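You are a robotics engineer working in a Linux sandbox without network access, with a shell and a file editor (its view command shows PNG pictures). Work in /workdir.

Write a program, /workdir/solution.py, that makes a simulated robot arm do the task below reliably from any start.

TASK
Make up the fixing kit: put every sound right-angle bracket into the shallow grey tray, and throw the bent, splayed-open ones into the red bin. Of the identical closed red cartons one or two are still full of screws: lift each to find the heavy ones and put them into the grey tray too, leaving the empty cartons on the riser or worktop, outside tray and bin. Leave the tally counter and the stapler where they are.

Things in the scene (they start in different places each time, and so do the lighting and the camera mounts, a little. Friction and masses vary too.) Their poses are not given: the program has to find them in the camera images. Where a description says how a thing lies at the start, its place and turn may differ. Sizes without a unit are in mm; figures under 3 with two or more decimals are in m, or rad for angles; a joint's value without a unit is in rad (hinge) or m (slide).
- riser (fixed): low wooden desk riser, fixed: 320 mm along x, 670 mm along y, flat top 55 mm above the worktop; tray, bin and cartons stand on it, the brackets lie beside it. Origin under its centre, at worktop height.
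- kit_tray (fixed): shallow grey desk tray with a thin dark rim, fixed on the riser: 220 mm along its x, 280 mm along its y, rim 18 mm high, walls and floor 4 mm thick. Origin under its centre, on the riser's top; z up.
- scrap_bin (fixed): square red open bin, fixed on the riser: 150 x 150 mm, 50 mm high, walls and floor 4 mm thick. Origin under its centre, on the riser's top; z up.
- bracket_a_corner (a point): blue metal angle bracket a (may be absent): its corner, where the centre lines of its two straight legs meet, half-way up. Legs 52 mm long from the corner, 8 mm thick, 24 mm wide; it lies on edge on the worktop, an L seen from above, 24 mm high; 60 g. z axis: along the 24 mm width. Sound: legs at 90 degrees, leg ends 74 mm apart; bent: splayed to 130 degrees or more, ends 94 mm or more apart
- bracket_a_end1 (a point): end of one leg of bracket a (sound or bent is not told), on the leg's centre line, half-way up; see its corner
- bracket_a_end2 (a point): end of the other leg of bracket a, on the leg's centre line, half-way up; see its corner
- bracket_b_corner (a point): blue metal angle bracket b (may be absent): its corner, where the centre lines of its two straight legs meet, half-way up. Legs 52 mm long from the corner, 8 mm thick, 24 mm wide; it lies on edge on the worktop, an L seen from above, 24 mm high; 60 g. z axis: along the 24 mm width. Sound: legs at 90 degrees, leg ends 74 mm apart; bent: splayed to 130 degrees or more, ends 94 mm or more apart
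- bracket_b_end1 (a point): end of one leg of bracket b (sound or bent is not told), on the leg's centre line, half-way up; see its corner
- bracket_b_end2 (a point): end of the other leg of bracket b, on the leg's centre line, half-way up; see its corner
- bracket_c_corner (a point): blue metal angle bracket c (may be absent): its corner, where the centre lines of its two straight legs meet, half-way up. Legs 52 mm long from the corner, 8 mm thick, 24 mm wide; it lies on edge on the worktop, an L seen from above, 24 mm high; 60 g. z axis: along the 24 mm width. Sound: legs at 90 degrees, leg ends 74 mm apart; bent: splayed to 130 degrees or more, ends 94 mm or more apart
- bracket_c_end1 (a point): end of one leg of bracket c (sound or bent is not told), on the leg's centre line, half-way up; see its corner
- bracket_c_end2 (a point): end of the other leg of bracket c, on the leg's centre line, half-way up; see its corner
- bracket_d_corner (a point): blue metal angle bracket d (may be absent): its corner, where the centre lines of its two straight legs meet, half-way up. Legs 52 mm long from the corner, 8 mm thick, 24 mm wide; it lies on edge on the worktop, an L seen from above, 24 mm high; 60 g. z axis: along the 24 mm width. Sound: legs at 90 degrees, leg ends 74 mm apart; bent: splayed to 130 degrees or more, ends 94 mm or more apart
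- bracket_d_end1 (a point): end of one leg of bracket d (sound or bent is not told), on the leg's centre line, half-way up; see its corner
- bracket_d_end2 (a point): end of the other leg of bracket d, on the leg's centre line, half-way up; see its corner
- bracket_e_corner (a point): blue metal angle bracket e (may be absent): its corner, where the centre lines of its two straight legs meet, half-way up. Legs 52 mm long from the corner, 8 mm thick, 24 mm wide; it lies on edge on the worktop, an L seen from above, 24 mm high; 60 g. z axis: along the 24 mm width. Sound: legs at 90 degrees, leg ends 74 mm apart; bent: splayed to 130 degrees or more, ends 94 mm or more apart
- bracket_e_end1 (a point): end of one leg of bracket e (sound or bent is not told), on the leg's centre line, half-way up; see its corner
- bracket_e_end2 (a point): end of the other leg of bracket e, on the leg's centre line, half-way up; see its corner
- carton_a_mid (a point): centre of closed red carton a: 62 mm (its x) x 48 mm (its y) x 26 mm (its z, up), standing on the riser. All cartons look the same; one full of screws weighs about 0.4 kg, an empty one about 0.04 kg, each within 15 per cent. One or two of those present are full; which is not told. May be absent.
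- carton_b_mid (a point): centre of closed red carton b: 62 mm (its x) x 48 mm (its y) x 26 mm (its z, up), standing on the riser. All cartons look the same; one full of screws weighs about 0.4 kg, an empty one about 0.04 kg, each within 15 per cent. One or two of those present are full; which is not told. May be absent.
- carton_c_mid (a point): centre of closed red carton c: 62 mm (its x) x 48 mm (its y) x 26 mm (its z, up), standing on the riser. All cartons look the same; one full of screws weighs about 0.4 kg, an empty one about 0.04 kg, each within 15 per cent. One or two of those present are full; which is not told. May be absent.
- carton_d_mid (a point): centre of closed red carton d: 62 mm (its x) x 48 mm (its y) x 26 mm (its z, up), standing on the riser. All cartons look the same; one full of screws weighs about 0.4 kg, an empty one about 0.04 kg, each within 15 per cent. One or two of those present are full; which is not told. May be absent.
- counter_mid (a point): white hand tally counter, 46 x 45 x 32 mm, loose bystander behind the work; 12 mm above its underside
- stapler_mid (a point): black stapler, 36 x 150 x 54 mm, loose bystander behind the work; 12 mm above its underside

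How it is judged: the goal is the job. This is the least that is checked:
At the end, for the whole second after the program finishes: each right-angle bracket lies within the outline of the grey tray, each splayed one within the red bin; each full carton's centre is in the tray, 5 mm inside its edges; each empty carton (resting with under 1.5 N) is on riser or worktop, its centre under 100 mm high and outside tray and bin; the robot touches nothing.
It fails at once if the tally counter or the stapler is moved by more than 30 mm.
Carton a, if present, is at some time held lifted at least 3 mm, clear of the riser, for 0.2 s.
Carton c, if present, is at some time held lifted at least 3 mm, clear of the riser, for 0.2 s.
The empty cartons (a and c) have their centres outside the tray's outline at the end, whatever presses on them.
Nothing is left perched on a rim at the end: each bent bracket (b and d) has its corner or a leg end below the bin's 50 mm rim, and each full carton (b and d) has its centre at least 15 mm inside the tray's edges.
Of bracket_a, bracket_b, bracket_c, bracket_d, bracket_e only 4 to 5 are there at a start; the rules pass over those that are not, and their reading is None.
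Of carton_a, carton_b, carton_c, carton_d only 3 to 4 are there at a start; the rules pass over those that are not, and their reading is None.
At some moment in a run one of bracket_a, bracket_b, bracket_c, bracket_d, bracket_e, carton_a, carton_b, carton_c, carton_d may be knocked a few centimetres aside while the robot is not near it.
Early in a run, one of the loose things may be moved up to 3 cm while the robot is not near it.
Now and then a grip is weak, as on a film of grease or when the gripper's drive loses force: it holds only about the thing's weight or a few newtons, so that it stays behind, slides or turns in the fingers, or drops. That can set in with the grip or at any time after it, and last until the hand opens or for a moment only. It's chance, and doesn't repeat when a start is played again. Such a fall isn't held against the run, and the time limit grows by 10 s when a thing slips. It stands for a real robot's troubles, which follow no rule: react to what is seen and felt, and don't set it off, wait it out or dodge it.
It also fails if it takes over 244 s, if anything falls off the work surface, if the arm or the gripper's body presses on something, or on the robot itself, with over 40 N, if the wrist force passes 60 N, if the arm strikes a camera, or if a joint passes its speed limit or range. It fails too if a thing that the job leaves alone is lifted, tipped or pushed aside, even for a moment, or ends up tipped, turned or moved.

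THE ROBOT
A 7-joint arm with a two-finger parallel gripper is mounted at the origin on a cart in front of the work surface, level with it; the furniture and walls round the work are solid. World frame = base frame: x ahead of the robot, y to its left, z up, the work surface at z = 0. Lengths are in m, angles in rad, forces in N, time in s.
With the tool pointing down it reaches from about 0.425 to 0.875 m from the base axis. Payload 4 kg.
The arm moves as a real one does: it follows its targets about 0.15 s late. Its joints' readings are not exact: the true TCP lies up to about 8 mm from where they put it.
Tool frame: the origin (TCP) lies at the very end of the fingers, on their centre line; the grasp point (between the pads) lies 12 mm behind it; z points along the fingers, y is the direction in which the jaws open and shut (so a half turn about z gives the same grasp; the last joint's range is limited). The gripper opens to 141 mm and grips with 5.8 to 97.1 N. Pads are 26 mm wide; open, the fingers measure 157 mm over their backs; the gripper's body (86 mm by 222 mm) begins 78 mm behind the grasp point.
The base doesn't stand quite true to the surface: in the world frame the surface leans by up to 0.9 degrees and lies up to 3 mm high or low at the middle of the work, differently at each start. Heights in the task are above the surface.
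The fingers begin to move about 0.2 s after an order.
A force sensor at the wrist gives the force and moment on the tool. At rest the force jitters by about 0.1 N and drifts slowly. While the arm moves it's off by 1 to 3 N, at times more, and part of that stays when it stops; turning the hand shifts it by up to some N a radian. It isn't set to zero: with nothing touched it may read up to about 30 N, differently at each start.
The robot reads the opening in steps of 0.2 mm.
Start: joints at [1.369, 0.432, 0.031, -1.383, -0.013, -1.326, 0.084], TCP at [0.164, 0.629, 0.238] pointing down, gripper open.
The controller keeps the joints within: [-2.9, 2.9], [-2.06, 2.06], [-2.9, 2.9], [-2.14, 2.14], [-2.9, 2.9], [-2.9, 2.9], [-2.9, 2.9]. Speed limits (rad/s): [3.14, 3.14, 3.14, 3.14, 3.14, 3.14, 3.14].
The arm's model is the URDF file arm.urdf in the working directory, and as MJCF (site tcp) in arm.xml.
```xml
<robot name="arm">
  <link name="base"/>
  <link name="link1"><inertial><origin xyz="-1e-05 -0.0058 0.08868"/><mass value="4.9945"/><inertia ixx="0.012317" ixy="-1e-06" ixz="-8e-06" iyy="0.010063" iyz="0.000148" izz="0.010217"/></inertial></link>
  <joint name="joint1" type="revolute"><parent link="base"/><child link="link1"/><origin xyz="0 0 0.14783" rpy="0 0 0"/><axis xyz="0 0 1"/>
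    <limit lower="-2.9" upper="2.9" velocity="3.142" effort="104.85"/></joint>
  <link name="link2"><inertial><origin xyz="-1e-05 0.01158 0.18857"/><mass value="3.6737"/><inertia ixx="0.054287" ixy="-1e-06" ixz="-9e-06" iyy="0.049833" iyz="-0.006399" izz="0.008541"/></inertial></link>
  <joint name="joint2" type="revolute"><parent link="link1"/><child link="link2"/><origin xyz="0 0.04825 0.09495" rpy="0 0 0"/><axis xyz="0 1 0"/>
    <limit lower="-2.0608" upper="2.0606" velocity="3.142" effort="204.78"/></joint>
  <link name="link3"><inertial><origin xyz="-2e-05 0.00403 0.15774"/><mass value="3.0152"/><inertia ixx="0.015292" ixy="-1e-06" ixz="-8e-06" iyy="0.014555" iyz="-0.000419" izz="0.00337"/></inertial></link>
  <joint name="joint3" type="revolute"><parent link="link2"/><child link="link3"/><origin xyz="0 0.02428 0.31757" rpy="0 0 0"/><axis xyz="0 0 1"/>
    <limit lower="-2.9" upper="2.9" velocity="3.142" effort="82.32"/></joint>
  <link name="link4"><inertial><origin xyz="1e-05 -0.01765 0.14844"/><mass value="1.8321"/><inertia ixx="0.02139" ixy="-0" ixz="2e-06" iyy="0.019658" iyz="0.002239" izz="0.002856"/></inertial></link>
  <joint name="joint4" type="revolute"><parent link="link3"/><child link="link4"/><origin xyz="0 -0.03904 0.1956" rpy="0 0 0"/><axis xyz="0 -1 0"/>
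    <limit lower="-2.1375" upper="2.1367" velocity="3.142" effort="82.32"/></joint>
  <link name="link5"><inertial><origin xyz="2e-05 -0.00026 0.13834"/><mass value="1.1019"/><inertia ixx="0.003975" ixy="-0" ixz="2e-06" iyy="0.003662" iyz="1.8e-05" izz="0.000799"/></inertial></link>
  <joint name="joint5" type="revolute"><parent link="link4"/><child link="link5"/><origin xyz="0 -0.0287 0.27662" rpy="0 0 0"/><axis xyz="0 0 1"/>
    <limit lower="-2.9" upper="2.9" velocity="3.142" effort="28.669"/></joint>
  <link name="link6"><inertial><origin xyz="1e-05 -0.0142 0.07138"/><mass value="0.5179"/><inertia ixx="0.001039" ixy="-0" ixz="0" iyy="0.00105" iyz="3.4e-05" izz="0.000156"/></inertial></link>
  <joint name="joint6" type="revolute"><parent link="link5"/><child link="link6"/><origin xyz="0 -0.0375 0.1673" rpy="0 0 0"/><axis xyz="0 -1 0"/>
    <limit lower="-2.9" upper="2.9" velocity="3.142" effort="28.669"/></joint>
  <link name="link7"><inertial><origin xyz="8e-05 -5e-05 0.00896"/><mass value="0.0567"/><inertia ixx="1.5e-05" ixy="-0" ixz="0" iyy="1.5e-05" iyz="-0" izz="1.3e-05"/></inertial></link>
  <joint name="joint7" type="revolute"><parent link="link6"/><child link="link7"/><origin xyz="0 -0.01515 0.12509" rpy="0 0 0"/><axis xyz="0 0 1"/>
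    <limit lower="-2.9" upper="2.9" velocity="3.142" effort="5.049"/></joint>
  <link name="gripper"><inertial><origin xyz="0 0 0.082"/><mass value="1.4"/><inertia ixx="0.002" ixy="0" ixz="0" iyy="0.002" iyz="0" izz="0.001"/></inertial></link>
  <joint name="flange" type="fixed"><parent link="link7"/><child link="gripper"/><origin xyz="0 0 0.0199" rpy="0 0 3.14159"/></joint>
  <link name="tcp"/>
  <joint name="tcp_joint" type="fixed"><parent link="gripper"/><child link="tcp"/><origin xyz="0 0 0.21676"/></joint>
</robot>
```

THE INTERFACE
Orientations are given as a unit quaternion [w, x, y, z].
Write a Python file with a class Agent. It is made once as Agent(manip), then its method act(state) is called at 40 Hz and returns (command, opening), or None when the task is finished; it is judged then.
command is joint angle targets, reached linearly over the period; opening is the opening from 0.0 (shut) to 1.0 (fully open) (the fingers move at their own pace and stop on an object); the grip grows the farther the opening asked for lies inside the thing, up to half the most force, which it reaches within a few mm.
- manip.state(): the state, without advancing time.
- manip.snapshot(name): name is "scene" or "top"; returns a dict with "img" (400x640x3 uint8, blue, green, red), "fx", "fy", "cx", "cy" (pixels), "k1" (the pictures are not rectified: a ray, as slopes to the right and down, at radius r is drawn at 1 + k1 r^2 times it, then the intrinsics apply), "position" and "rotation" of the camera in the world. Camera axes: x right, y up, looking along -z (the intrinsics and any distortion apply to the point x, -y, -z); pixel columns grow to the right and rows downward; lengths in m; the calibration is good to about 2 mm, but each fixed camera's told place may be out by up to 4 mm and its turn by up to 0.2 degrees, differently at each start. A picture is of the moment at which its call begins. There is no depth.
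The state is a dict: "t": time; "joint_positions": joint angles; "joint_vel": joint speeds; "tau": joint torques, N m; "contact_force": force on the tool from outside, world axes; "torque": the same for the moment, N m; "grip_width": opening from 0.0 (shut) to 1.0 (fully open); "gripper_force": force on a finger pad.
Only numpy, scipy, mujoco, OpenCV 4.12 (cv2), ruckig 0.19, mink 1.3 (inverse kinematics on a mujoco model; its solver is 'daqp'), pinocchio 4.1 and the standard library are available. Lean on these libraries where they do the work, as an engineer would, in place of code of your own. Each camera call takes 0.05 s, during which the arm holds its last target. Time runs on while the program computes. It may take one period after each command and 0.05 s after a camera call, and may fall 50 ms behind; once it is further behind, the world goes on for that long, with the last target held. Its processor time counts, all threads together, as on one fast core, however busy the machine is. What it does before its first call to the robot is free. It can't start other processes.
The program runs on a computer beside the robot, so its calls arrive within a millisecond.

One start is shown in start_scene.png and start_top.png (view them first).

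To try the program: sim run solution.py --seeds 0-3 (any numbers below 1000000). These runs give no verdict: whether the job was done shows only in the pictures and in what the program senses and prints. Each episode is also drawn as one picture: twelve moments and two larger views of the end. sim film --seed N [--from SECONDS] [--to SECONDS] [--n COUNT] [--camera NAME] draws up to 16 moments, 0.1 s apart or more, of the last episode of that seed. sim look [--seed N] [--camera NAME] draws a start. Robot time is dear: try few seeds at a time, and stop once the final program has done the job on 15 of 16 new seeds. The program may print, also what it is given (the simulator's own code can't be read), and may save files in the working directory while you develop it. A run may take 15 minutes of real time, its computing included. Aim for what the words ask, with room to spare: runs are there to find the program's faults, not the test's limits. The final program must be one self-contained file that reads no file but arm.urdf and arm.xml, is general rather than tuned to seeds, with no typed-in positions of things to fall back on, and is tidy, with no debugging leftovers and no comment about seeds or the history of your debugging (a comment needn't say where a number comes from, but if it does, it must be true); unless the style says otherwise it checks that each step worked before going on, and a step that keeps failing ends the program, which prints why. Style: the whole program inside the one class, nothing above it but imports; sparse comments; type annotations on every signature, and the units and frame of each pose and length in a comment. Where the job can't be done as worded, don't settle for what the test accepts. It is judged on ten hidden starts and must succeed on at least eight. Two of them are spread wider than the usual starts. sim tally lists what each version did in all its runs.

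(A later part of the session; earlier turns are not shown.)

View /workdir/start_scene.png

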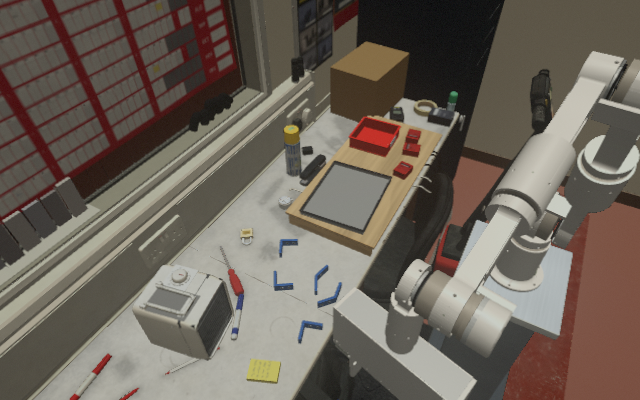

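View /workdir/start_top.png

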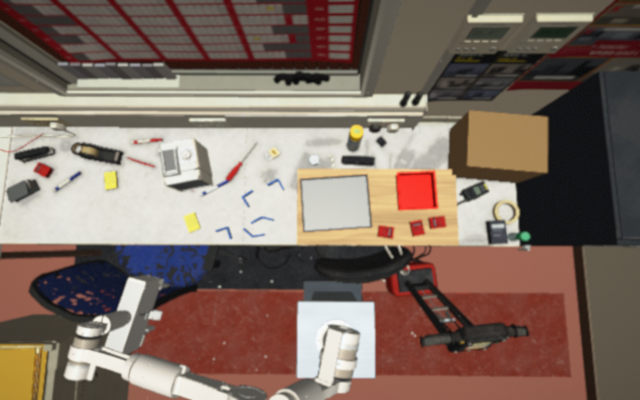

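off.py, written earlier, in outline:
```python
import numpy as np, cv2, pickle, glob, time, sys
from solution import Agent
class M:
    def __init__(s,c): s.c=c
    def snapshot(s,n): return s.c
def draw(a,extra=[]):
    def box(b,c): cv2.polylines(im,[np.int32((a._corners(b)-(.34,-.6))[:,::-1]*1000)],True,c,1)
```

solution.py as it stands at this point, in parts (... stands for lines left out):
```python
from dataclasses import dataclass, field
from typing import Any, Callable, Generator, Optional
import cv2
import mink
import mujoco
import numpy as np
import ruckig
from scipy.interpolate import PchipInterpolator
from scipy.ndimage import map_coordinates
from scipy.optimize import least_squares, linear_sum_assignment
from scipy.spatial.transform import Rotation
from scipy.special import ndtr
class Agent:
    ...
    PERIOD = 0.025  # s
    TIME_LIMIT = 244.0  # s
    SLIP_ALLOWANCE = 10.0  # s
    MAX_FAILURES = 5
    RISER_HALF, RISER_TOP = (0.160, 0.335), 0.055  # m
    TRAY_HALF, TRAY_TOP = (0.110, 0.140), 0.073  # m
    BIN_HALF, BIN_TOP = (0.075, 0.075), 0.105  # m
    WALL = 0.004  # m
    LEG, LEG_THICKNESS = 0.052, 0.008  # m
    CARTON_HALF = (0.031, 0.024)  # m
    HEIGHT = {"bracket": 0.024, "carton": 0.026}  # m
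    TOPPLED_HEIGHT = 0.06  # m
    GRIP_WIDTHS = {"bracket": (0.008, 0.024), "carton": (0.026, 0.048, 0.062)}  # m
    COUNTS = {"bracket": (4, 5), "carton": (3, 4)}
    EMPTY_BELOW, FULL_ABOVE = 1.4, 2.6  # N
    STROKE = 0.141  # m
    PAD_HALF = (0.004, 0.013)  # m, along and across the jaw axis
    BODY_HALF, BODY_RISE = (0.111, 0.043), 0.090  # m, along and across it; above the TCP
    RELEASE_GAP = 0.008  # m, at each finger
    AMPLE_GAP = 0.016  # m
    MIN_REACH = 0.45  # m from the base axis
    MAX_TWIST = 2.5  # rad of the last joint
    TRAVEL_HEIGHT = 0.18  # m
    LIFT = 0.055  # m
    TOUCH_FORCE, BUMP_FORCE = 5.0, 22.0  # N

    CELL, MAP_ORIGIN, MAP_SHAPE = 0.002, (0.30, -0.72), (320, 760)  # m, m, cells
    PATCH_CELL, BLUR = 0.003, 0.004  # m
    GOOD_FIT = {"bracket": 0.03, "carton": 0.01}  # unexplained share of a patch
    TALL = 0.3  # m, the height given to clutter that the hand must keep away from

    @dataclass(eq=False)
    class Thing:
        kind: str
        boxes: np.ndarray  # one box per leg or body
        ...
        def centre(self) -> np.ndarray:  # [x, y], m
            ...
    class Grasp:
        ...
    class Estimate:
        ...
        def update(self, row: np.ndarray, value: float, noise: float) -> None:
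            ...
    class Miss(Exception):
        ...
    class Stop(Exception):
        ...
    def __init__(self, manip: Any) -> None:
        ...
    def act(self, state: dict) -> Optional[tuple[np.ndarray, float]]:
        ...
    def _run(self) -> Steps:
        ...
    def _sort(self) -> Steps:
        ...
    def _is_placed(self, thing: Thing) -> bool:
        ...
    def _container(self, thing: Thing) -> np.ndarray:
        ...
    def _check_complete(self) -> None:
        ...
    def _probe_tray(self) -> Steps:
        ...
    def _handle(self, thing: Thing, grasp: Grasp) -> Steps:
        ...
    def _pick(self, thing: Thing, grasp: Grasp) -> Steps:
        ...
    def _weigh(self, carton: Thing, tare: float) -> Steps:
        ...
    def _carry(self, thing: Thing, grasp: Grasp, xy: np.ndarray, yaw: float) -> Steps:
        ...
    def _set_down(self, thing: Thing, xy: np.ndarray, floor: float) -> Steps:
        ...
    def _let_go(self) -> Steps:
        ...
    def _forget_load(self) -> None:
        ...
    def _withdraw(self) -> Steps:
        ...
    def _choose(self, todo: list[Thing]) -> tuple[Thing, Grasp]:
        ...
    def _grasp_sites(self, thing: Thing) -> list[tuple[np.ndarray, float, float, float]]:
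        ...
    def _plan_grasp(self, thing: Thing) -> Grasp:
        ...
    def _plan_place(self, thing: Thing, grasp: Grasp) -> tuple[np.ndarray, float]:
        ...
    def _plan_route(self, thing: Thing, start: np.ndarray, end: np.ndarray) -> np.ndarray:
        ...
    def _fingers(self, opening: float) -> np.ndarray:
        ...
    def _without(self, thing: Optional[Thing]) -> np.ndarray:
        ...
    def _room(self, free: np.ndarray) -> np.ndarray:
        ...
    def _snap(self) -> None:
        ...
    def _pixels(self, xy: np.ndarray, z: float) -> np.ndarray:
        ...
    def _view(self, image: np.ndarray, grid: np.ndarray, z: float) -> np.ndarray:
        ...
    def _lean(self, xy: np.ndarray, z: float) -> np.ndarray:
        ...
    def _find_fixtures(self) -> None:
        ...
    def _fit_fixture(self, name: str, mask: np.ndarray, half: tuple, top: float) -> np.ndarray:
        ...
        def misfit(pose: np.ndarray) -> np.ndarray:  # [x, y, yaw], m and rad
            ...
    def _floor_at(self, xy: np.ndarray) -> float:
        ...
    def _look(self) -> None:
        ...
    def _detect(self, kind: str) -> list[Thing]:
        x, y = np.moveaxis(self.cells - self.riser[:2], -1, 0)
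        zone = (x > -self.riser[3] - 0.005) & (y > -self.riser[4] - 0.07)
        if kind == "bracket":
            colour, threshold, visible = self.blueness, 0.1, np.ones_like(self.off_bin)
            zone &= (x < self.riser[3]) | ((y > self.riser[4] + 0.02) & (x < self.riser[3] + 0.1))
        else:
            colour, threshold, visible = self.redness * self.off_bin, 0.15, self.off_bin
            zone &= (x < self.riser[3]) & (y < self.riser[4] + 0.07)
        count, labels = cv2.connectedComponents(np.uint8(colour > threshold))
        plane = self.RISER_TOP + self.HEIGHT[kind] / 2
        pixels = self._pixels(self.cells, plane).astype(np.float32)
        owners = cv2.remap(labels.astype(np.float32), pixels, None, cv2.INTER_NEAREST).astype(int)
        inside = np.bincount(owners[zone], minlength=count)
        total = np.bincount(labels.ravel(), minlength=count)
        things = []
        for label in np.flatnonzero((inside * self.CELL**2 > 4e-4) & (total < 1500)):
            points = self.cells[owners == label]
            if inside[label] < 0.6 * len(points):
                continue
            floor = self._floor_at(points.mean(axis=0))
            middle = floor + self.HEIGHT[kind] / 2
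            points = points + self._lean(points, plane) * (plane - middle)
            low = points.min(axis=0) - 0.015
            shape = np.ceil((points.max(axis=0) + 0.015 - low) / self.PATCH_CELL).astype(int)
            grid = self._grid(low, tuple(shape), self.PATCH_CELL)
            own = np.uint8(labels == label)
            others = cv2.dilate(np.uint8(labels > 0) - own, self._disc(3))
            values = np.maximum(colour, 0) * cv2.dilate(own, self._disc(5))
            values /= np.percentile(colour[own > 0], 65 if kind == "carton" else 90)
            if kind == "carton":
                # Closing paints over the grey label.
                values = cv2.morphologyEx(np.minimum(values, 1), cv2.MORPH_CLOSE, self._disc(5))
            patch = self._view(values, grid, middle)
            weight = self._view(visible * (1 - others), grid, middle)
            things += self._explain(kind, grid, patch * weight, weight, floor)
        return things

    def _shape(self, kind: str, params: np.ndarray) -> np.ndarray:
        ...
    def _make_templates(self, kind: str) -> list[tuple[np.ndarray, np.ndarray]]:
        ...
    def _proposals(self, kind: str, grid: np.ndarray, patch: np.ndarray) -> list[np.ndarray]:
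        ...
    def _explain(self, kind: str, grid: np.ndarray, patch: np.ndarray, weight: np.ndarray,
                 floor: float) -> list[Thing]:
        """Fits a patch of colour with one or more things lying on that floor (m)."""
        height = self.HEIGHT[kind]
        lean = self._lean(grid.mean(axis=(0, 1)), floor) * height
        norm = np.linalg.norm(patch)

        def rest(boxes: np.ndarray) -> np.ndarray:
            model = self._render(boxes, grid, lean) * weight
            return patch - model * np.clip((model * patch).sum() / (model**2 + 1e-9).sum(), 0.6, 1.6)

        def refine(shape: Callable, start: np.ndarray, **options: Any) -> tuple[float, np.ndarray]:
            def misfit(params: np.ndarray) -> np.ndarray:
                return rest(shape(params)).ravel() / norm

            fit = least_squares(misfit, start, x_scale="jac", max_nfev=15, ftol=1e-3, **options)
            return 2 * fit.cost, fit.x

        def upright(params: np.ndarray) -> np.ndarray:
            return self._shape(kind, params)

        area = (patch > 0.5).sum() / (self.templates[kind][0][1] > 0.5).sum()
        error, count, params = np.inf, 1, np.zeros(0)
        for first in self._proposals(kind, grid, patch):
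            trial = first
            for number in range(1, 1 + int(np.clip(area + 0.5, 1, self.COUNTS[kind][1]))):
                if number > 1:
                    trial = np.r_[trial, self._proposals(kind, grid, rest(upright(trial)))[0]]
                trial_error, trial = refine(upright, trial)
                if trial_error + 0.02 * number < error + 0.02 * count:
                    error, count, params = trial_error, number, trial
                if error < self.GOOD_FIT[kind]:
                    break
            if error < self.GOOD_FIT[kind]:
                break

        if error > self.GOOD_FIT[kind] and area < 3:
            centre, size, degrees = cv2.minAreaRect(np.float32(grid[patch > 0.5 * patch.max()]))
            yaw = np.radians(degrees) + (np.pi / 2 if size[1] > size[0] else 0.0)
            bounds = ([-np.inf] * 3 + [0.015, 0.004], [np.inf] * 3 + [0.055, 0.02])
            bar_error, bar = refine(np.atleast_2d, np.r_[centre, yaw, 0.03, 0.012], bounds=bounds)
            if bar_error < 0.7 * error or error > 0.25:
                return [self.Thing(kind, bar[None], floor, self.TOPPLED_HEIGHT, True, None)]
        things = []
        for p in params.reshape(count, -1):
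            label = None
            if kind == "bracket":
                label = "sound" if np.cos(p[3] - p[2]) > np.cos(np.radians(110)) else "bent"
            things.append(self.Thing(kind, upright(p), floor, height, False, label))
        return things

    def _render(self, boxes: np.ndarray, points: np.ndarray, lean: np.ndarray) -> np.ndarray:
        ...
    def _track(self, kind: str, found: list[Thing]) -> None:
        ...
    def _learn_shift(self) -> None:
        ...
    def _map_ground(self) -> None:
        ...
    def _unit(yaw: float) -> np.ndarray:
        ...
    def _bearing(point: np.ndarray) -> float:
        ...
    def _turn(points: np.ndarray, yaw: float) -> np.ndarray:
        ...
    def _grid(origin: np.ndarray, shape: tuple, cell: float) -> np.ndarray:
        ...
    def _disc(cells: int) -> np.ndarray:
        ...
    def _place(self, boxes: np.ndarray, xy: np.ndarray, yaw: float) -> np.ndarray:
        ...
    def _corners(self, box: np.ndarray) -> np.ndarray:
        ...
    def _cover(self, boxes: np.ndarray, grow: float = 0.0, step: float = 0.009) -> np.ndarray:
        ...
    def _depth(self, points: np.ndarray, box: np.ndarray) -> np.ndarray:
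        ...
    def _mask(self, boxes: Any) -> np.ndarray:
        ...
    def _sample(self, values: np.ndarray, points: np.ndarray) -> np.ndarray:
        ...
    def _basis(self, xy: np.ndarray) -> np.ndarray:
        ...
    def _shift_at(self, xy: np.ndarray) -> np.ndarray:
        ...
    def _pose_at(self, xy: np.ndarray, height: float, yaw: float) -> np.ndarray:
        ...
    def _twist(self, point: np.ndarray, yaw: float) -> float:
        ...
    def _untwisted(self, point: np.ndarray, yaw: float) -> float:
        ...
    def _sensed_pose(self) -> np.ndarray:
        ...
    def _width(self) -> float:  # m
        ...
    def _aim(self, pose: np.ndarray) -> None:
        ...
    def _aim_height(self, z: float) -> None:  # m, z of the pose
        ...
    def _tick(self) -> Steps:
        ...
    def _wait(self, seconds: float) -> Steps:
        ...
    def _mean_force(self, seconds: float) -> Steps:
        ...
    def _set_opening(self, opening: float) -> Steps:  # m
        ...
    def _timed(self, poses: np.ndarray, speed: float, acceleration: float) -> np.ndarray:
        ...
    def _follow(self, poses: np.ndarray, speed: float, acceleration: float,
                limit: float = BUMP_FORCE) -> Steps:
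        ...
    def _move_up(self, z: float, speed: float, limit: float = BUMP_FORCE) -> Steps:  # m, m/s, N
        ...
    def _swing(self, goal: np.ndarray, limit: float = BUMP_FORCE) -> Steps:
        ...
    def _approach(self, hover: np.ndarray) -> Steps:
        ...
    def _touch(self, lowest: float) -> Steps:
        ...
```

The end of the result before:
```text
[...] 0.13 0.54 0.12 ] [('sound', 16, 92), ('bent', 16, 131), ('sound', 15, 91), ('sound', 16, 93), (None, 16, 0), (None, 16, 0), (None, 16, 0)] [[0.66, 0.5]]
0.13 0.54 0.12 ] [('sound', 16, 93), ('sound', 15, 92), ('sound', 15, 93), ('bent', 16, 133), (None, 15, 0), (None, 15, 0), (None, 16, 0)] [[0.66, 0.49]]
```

```bash
cd /workdir; for b in 0.003 0.0035 0.0045 0.005 0.0055; do sed -i "s/BLUR = 0.003, [0-9.]*/BLUR = 0.003, $b/; s/^        things = \[\]\n//" sdbg.py; OMP_NUM_THREADS=1 python3 off2.py > o.txt; echo $b; for k in carton bracket; do grep $k o.txt | awk '{s+=$3;n++; if($3>m)m=$3} END{print s/n,m,n}'; done; done
```

```text
0.003
0.0222571 0.034 35
0.0474762 0.091 63
0.0035
0.0180294 0.028 34
0.0519206 0.099 63
0.0045
0.0145294 0.025 34
0.0747302 0.13 63
0.005
0.0142188 0.028 32
0.0917143 0.15 63
0.0055
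0.0153125 0.031 32
0.111492 0.172 63
```

```bash
cd /workdir; cat > t.py <<'E'
from off import *
out=[]
class A(Agent):
    def _explain(s,kind,grid,patch,weight,floor):
        r=super()._explain(kind,grid,patch,weight,floor)
        if kind=='bracket':
            m=s._render(np.vstack([t.boxes for t in r]),grid,s._lean(grid.mean((0,1)),floor)*.024); k=(m*patch).sum()/(m*m).sum(); print(round(k,2),end=' ')
            o=np.zeros((150,50)); h,w=patch[:50,:50].shape
            for i,x in enumerate((patch*.8,m*k*.8,patch-m*k+.5)): o[50*i:50*i+h,:w]=x[:50,:50]
            out.append(o)
        return r
for c,_ in zip(cams(),range(2)):
    a=A(M(c)); a._find_fixtures(); a._look()
cv2.imwrite('m.png',cv2.resize(np.uint8(np.clip(np.hstack(out[:8]),0,1)*255),None,fx=4,fy=4,interpolation=0))
E
python3 t.py
```

View /workdir/m.png

```text
0.88 0.92 0.82 0.84 0.76 0.97 0.86 0.72 0.76 0.83 0.83
```

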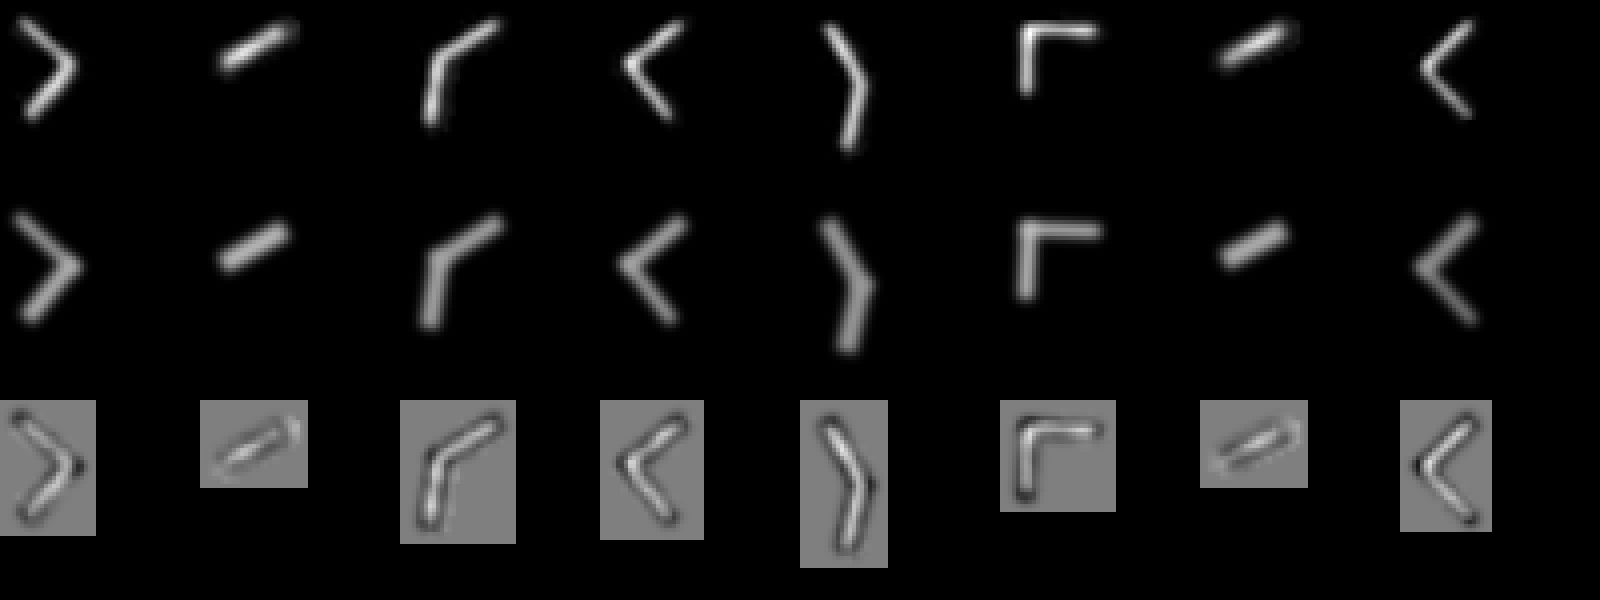

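```bash
cd /workdir; python3 - <<'E'
s=open('solution.py').read()
s=s.replace('''    GOOD_FIT = {"bracket": 0.03, "carton": 0.01}''','''    COLOURED = {"bracket": 0.008, "carton": 0.026}  # m down from the top; the rest is in shade
    GOOD_FIT = {"bracket": 0.03, "carton": 0.01}''')
s=s.replace("middle = floor + self.HEIGHT[kind] / 2","middle = floor + self.HEIGHT[kind] - self.COLOURED[kind] / 2")
s=s.replace("lean = self._lean(grid.mean(axis=(0, 1)), floor) * height","lean = self._lean(grid.mean(axis=(0, 1)), floor) * self.COLOURED[kind]")
s=s.replace("if error > self.GOOD_FIT[kind] and area < 3:","if error > 0.05 and area < 3:").replace("[0.055, 0.02])","[0.055, 0.018])")
s=s.replace("0.6, 1.6)","0.6, 2.0)")
open('solution.py','w').write(s)
open('sdbg.py','w').write(s.replace("        things = []\n        for p in params","        print('   ',kind,count,round(error,3),round(area,2),round(locals().get('bar_error',-1),3))\n        things = []\n        for p in params"))
E
OMP_NUM_THREADS=1 python3 off2.py > o.txt;for k in carton bracket; do grep $k o.txt | awk '{s+=$3;n++; if($3>m)m=$3} END{print s/n,m,n}'; done;  grep -v '^   ' o.txt | cut -c1-15,30-
cat > tail.py <<'E'


import pickle, os, time
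Base = Agent
class Agent(Base):
    def __init__(s, m):
        super().__init__(m); s.looks=[]; s.log=[]; s.rid='%06d'%(time.time()*1000%1e6); print('run',s.rid)
    def P(s,*a): print('%.1f'%s.state['t'],*a)
    def act(s, st):
        r=super().act(st)
        s.log.append((st['t'],s._width(),st['gripper_force'],*st['contact_force'],*s.pose,*st['joint_positions']))
        if r is None or len(s.log)%1500==0:
            os.makedirs('runs',exist_ok=True); pickle.dump((s.looks,np.array(s.log)),open('runs/%s.pkl'%s.rid,'wb'))
        if r is None: print('shift',(s.shift.mean*1e3).round(1),'level',(s.level.mean*1e3).round(1))
        return r
    def _look(s):
        old=[(t,t.centre.copy()) for t in s.things]; n=len(s.things)
        super()._look()
        s.looks.append((s.state['t'],s.camera,[(t.kind,t.label,t.boxes.copy(),t.toppled,t.seen) for t in s.things]))
        ch=['%s:%.0f%s%s'%(t.label or t.kind,np.linalg.norm(t.centre-c)*1e3,'T'*t.toppled,'' if t.seen else ' UNSEEN') for t,c in old if np.linalg.norm(t.centre-c)>.008 and t is not s.last or t.toppled or not t.seen]
        if ch: s.P('  CHANGED',ch)
        if len(s.things)!=n: s.P('things',[t.label or t.kind for t in s.things])
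    last=None
    def _handle(s,t,g):
        s.last=None; s.msg='%.0f %s (%.3f,%.3f) sc%.0f op%.0f'%(s.state['t'],t.label or t.kind,*g.xy,g.score*1e3,g.opening*1e3); s.ups=[]
        try: yield from super()._handle(t,g); s.last=t
        finally: print(s.msg)
    def _touch(s,low):
        r=yield from super()._touch(low)
        if hasattr(s,'msg'): s.msg+=' dz%.1f'%((s._sensed_pose()[2]-low-(.018 if s.held is None else .012))*1e3)
        return r
    def _weigh(s,c,tare):
        yield from super()._weigh(c,tare); s.msg+=' W=%.2f'%c.weights[-1]
    def _pick(s,t,g):
        r=yield from super()._pick(t,g); s.msg+=' w%.1f gf%.0f'%(s.held*1e3,s.state['gripper_force']); return r
    def _learn_shift(s):
        u=s.shift.update
        def up(row,v,n): print('      fix %.1f innov %.1f'%(v*1e3,(v-row@s.shift.mean)*1e3)); u(row,v,n)
        s.shift.update=up; super()._learn_shift(); del s.shift.update
E
cat solution.py tail.py > dev.py; time sim run dev.py --seeds 0-1
```

```text
0.020449 0.044 49
0.0348889 0.082 63
0.14 0.54 0.14 ] [('sound', 16, 93), ('bent', 16, 130), ('sound', 15, 91), ('bent', 16, 138), ('sound', 15, 91), (None, 16, 0), (None, 16, 0), (None, 15, 0)] [[0.65, 0.5]]
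0.13 0.52 0.12 ] [('sound', 16, 93), ('bent', 16, 132), ('sound', 15, 91), ('sound', 16, 93), (None, 16, 0), (None, 16, 0), (None, 16, 0)] [[0.65, 0.49]]
0.14 0.49 0.13 ] [('sound', 16, 93), ('sound', 16, 92), ('sound', 16, 92), ('bent', 16, 132), (None, 15, 0), (None, 15, 0), (None, 16, 0)] [[0.65, 0.49]]
0.14 0.49 0.14 ] [('sound', 15, 91), ('sound', 16, 94), ('bent', 16, 138), ('sound', 16, 94), (None, 16, 0), (None, 16, 0), (None, 15, 0), (None, 16, 0)] [[0.65, 0.49]]
0.13 0.48 0.12 ] [('sound', 15, 91), ('sound', 16, 95), ('bent', 16, 130), ('sound', 16, 94), (None, 16, 0), (None, 16, 0), (None, 16, 0)] [[0.65, 0.5]]
0.13 0.50 0.16 ] [('bent', 16, 131), ('bent', 9, 140), ('sound', 16, 92), ('sound', 16, 93), ('sound', 10, 94), (None, 14, 0), (None, 16, 0), (None, 16, 0), (None, 16, 0)] [[0.65, 0.5]]
0.12 0.44 0.13 ] [('bent', 16, 132), ('bent', 16, 138), ('sound', 10, 93), ('sound', 15, 91), (None, 15, 0), (None, 16, 0), (None, 16, 0)] [[0.65, 0.5]]
0.13 0.59 0.17 ] [('bent', 16, 132), ('bent', 16, 142), ('sound', 15, 90), ('sound', 16, 95), ('sound', 15, 92), (None, 16, 0), (None, 14, 0), (None, 16, 0), (None, 16, 0)] [[0.65, 0.5]]
0.13 0.44 0.13 ] [('sound', 16, 91), ('sound', 16, 93), ('bent', 16, 139), ('sound', 16, 91), (None, 16, 0), (None, 16, 0), (None, 16, 0)] [[0.65, 0.5]]
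0.13 0.49 0.12 ] [('bent', 16, 139), ('sound', 16, 93), ('bent', 16, 132), ('sound', 16, 93), (None, 14, 0), (None, 16, 0), (None, 16, 0)] [[0.65, 0.5]]
0.14 0.39 0.11 ] [('sound', 16, 93), ('bent', 16, 132), ('bent', 16, 140), ('sound', 14, 92), (None, 15, 0), (None, 16, 0), (None, 16, 0)] [[0.65, 0.5]]
0.13 0.51 0.13 ] [('sound', 10, 89), ('bent', 16, 137), ('sound', 16, 93), ('bent', 16, 130), (None, 15, 0), (None, 10, 0), (None, 16, 0), (None, 16, 0)] [[0.65, 0.5]]
0.13 0.48 0.12 ] [('bent', 16, 130), ('sound', 16, 92), ('sound', 16, 93), ('sound', 15, 92), (None, 16, 0), (None, 16, 0), (None, 16, 0)] [[0.65, 0.5]]
0.14 0.40 0.12 ] [('sound', 16, 93), ('sound', 16, 93), ('bent', 16, 131), ('sound', 16, 93), (None, 16, 0), (None, 16, 0), (None, 16, 0)] [[0.64, 0.49]]
0.12 0.46 0.14 ] [('bent', 16, 139), ('bent', 16, 131), ('sound', 16, 94), ('sound', 15, 91), (None, 14, 0), (None, 16, 0), (None, 15, 0), (None, 15, 0)] [[0.65, 0.5]]
seed 0: ran (115.62 s, 5.27 s of it while the program computed)
  peaks (forces smoothed over 0.04 s; joint_speed as a share of its limit): {'wrist_N': 27.88, 'joint_speed': 0.74}
  printed:
    run 709183
    0.0 things ['sound', 'sound', 'sound', 'bent', 'carton', 'carton', 'carton']
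    8 bent (0.436,0.288) sc16 op46 dz2.6 w7.8 gf49 dz-0.3
          fix -9.9 innov -9.9
    23.6 things ['sound', 'sound', 'sound', 'bent', 'carton', 'carton', 'carton', 'bent']
    24 carton (0.461,-0.232) sc16 op86 dz-0.3 w47.9 gf49 W=3.88 dz0.2
          fix 7.0 innov 3.3
    40 carton (0.470,-0.372) sc15 op100 dz-0.5 w61.8 gf49 W=3.76 dz0.2
          fix -5.9 innov 0.7
    56.2   CHANGED ['bent:22', 'bent:21']
    56 carton (0.515,-0.448) sc15 op100 dz-0.1 w61.8 gf49 W=0.16 dz-0.1
          fix -5.6 innov -5.5
    71 sound (0.512,0.362) sc16 op46 dz0.2 w7.8 gf49 dz-0.0
          fix -2.0 innov -0.7
    85 sound (0.649,0.280) sc16 op46 dz0.1 w7.8 gf48 dz0.0
          fix -3.5 innov 1.0
    99 sound (0.424,0.513) sc16 op46 dz-0.0 w7.8 gf49 dz0.2
          fix -0.4 innov -0.1
    Done: sound bracket, sound bracket, sound bracket, bent bracket, empty carton, full carton, full carton, bent bracket
    shift [ -6.2  -1.8  -6.2   5.3   0.5 -11. ] level [ 0.6 -0.7  8.2]
seed 1: ran (132.97 s, 7.04 s of it while the program computed)
  peaks (forces smoothed over 0.04 s; joint_speed as a share of its limit): {'wrist_N': 24.49, 'joint_speed': 0.51}
  printed:
    run 709181
    0.0 things ['sound', 'bent', 'sound', 'bent', 'sound', 'carton', 'carton', 'carton']
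    8 bent (0.559,0.374) sc16 op46 dz-0.2 w7.8 gf49 dz-0.7
          fix -2.3 innov -2.3
    23.9 things ['sound', 'bent', 'sound', 'bent', 'sound', 'carton', 'carton', 'carton', 'bent']
    24 bent (0.442,0.485) sc16 op46 dz1.3 w7.8 gf49 dz0.3
          fix 1.1 innov 3.3
    40.0   CHANGED ['sound:69']
    40.0 things ['sound', 'bent', 'sound', 'bent', 'sound', 'carton', 'carton', 'carton', 'bent', 'bent']
    40 carton (0.460,-0.391) sc16 op86 dz2.2 w47.9 gf49 W=0.35 dz0.1
          fix -1.9 innov -5.1
    55 carton (0.562,-0.435) sc16 op86 dz-0.2 w47.9 gf48 W=3.70 dz-0.1
          fix 1.1 innov 2.4
    72 carton (0.455,-0.218) sc15 op82 dz0.6 w47.9 gf48 W=4.40 dz0.6
          fix -0.6 innov -0.6
    89 sound (0.617,0.260) sc16 op46 dz-0.1 w7.8 gf49 dz-0.2
          fix -1.1 innov -0.3
    103 sound (0.464,0.245) sc15 op50 dz0.6 w7.8 gf49 dz-0.1
          fix -0.2 innov 0.4
    117 sound (0.514,0.340) sc15 op46 dz0.0 w7.8 gf49 dz-0.4
          fix -1.2 innov 0.0
    Done: sound bracket, bent bracket, sound bracket, bent bracket, sound bracket, full carton, empty carton, full carton, bent bracket, bent bracket
    shift [-1.  -3.6 -4.7  0.4  2.7 -0.7] level [ -1.  -11.4  -1.5]
seed 0 drawn, picture: /workdir/pics/film_6_0.png
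seed 1 drawn, picture: /workdir/pics/film_6_1.png
2 run

real	1m43.986s
user	0m0.030s
sys	0m0.001s
```

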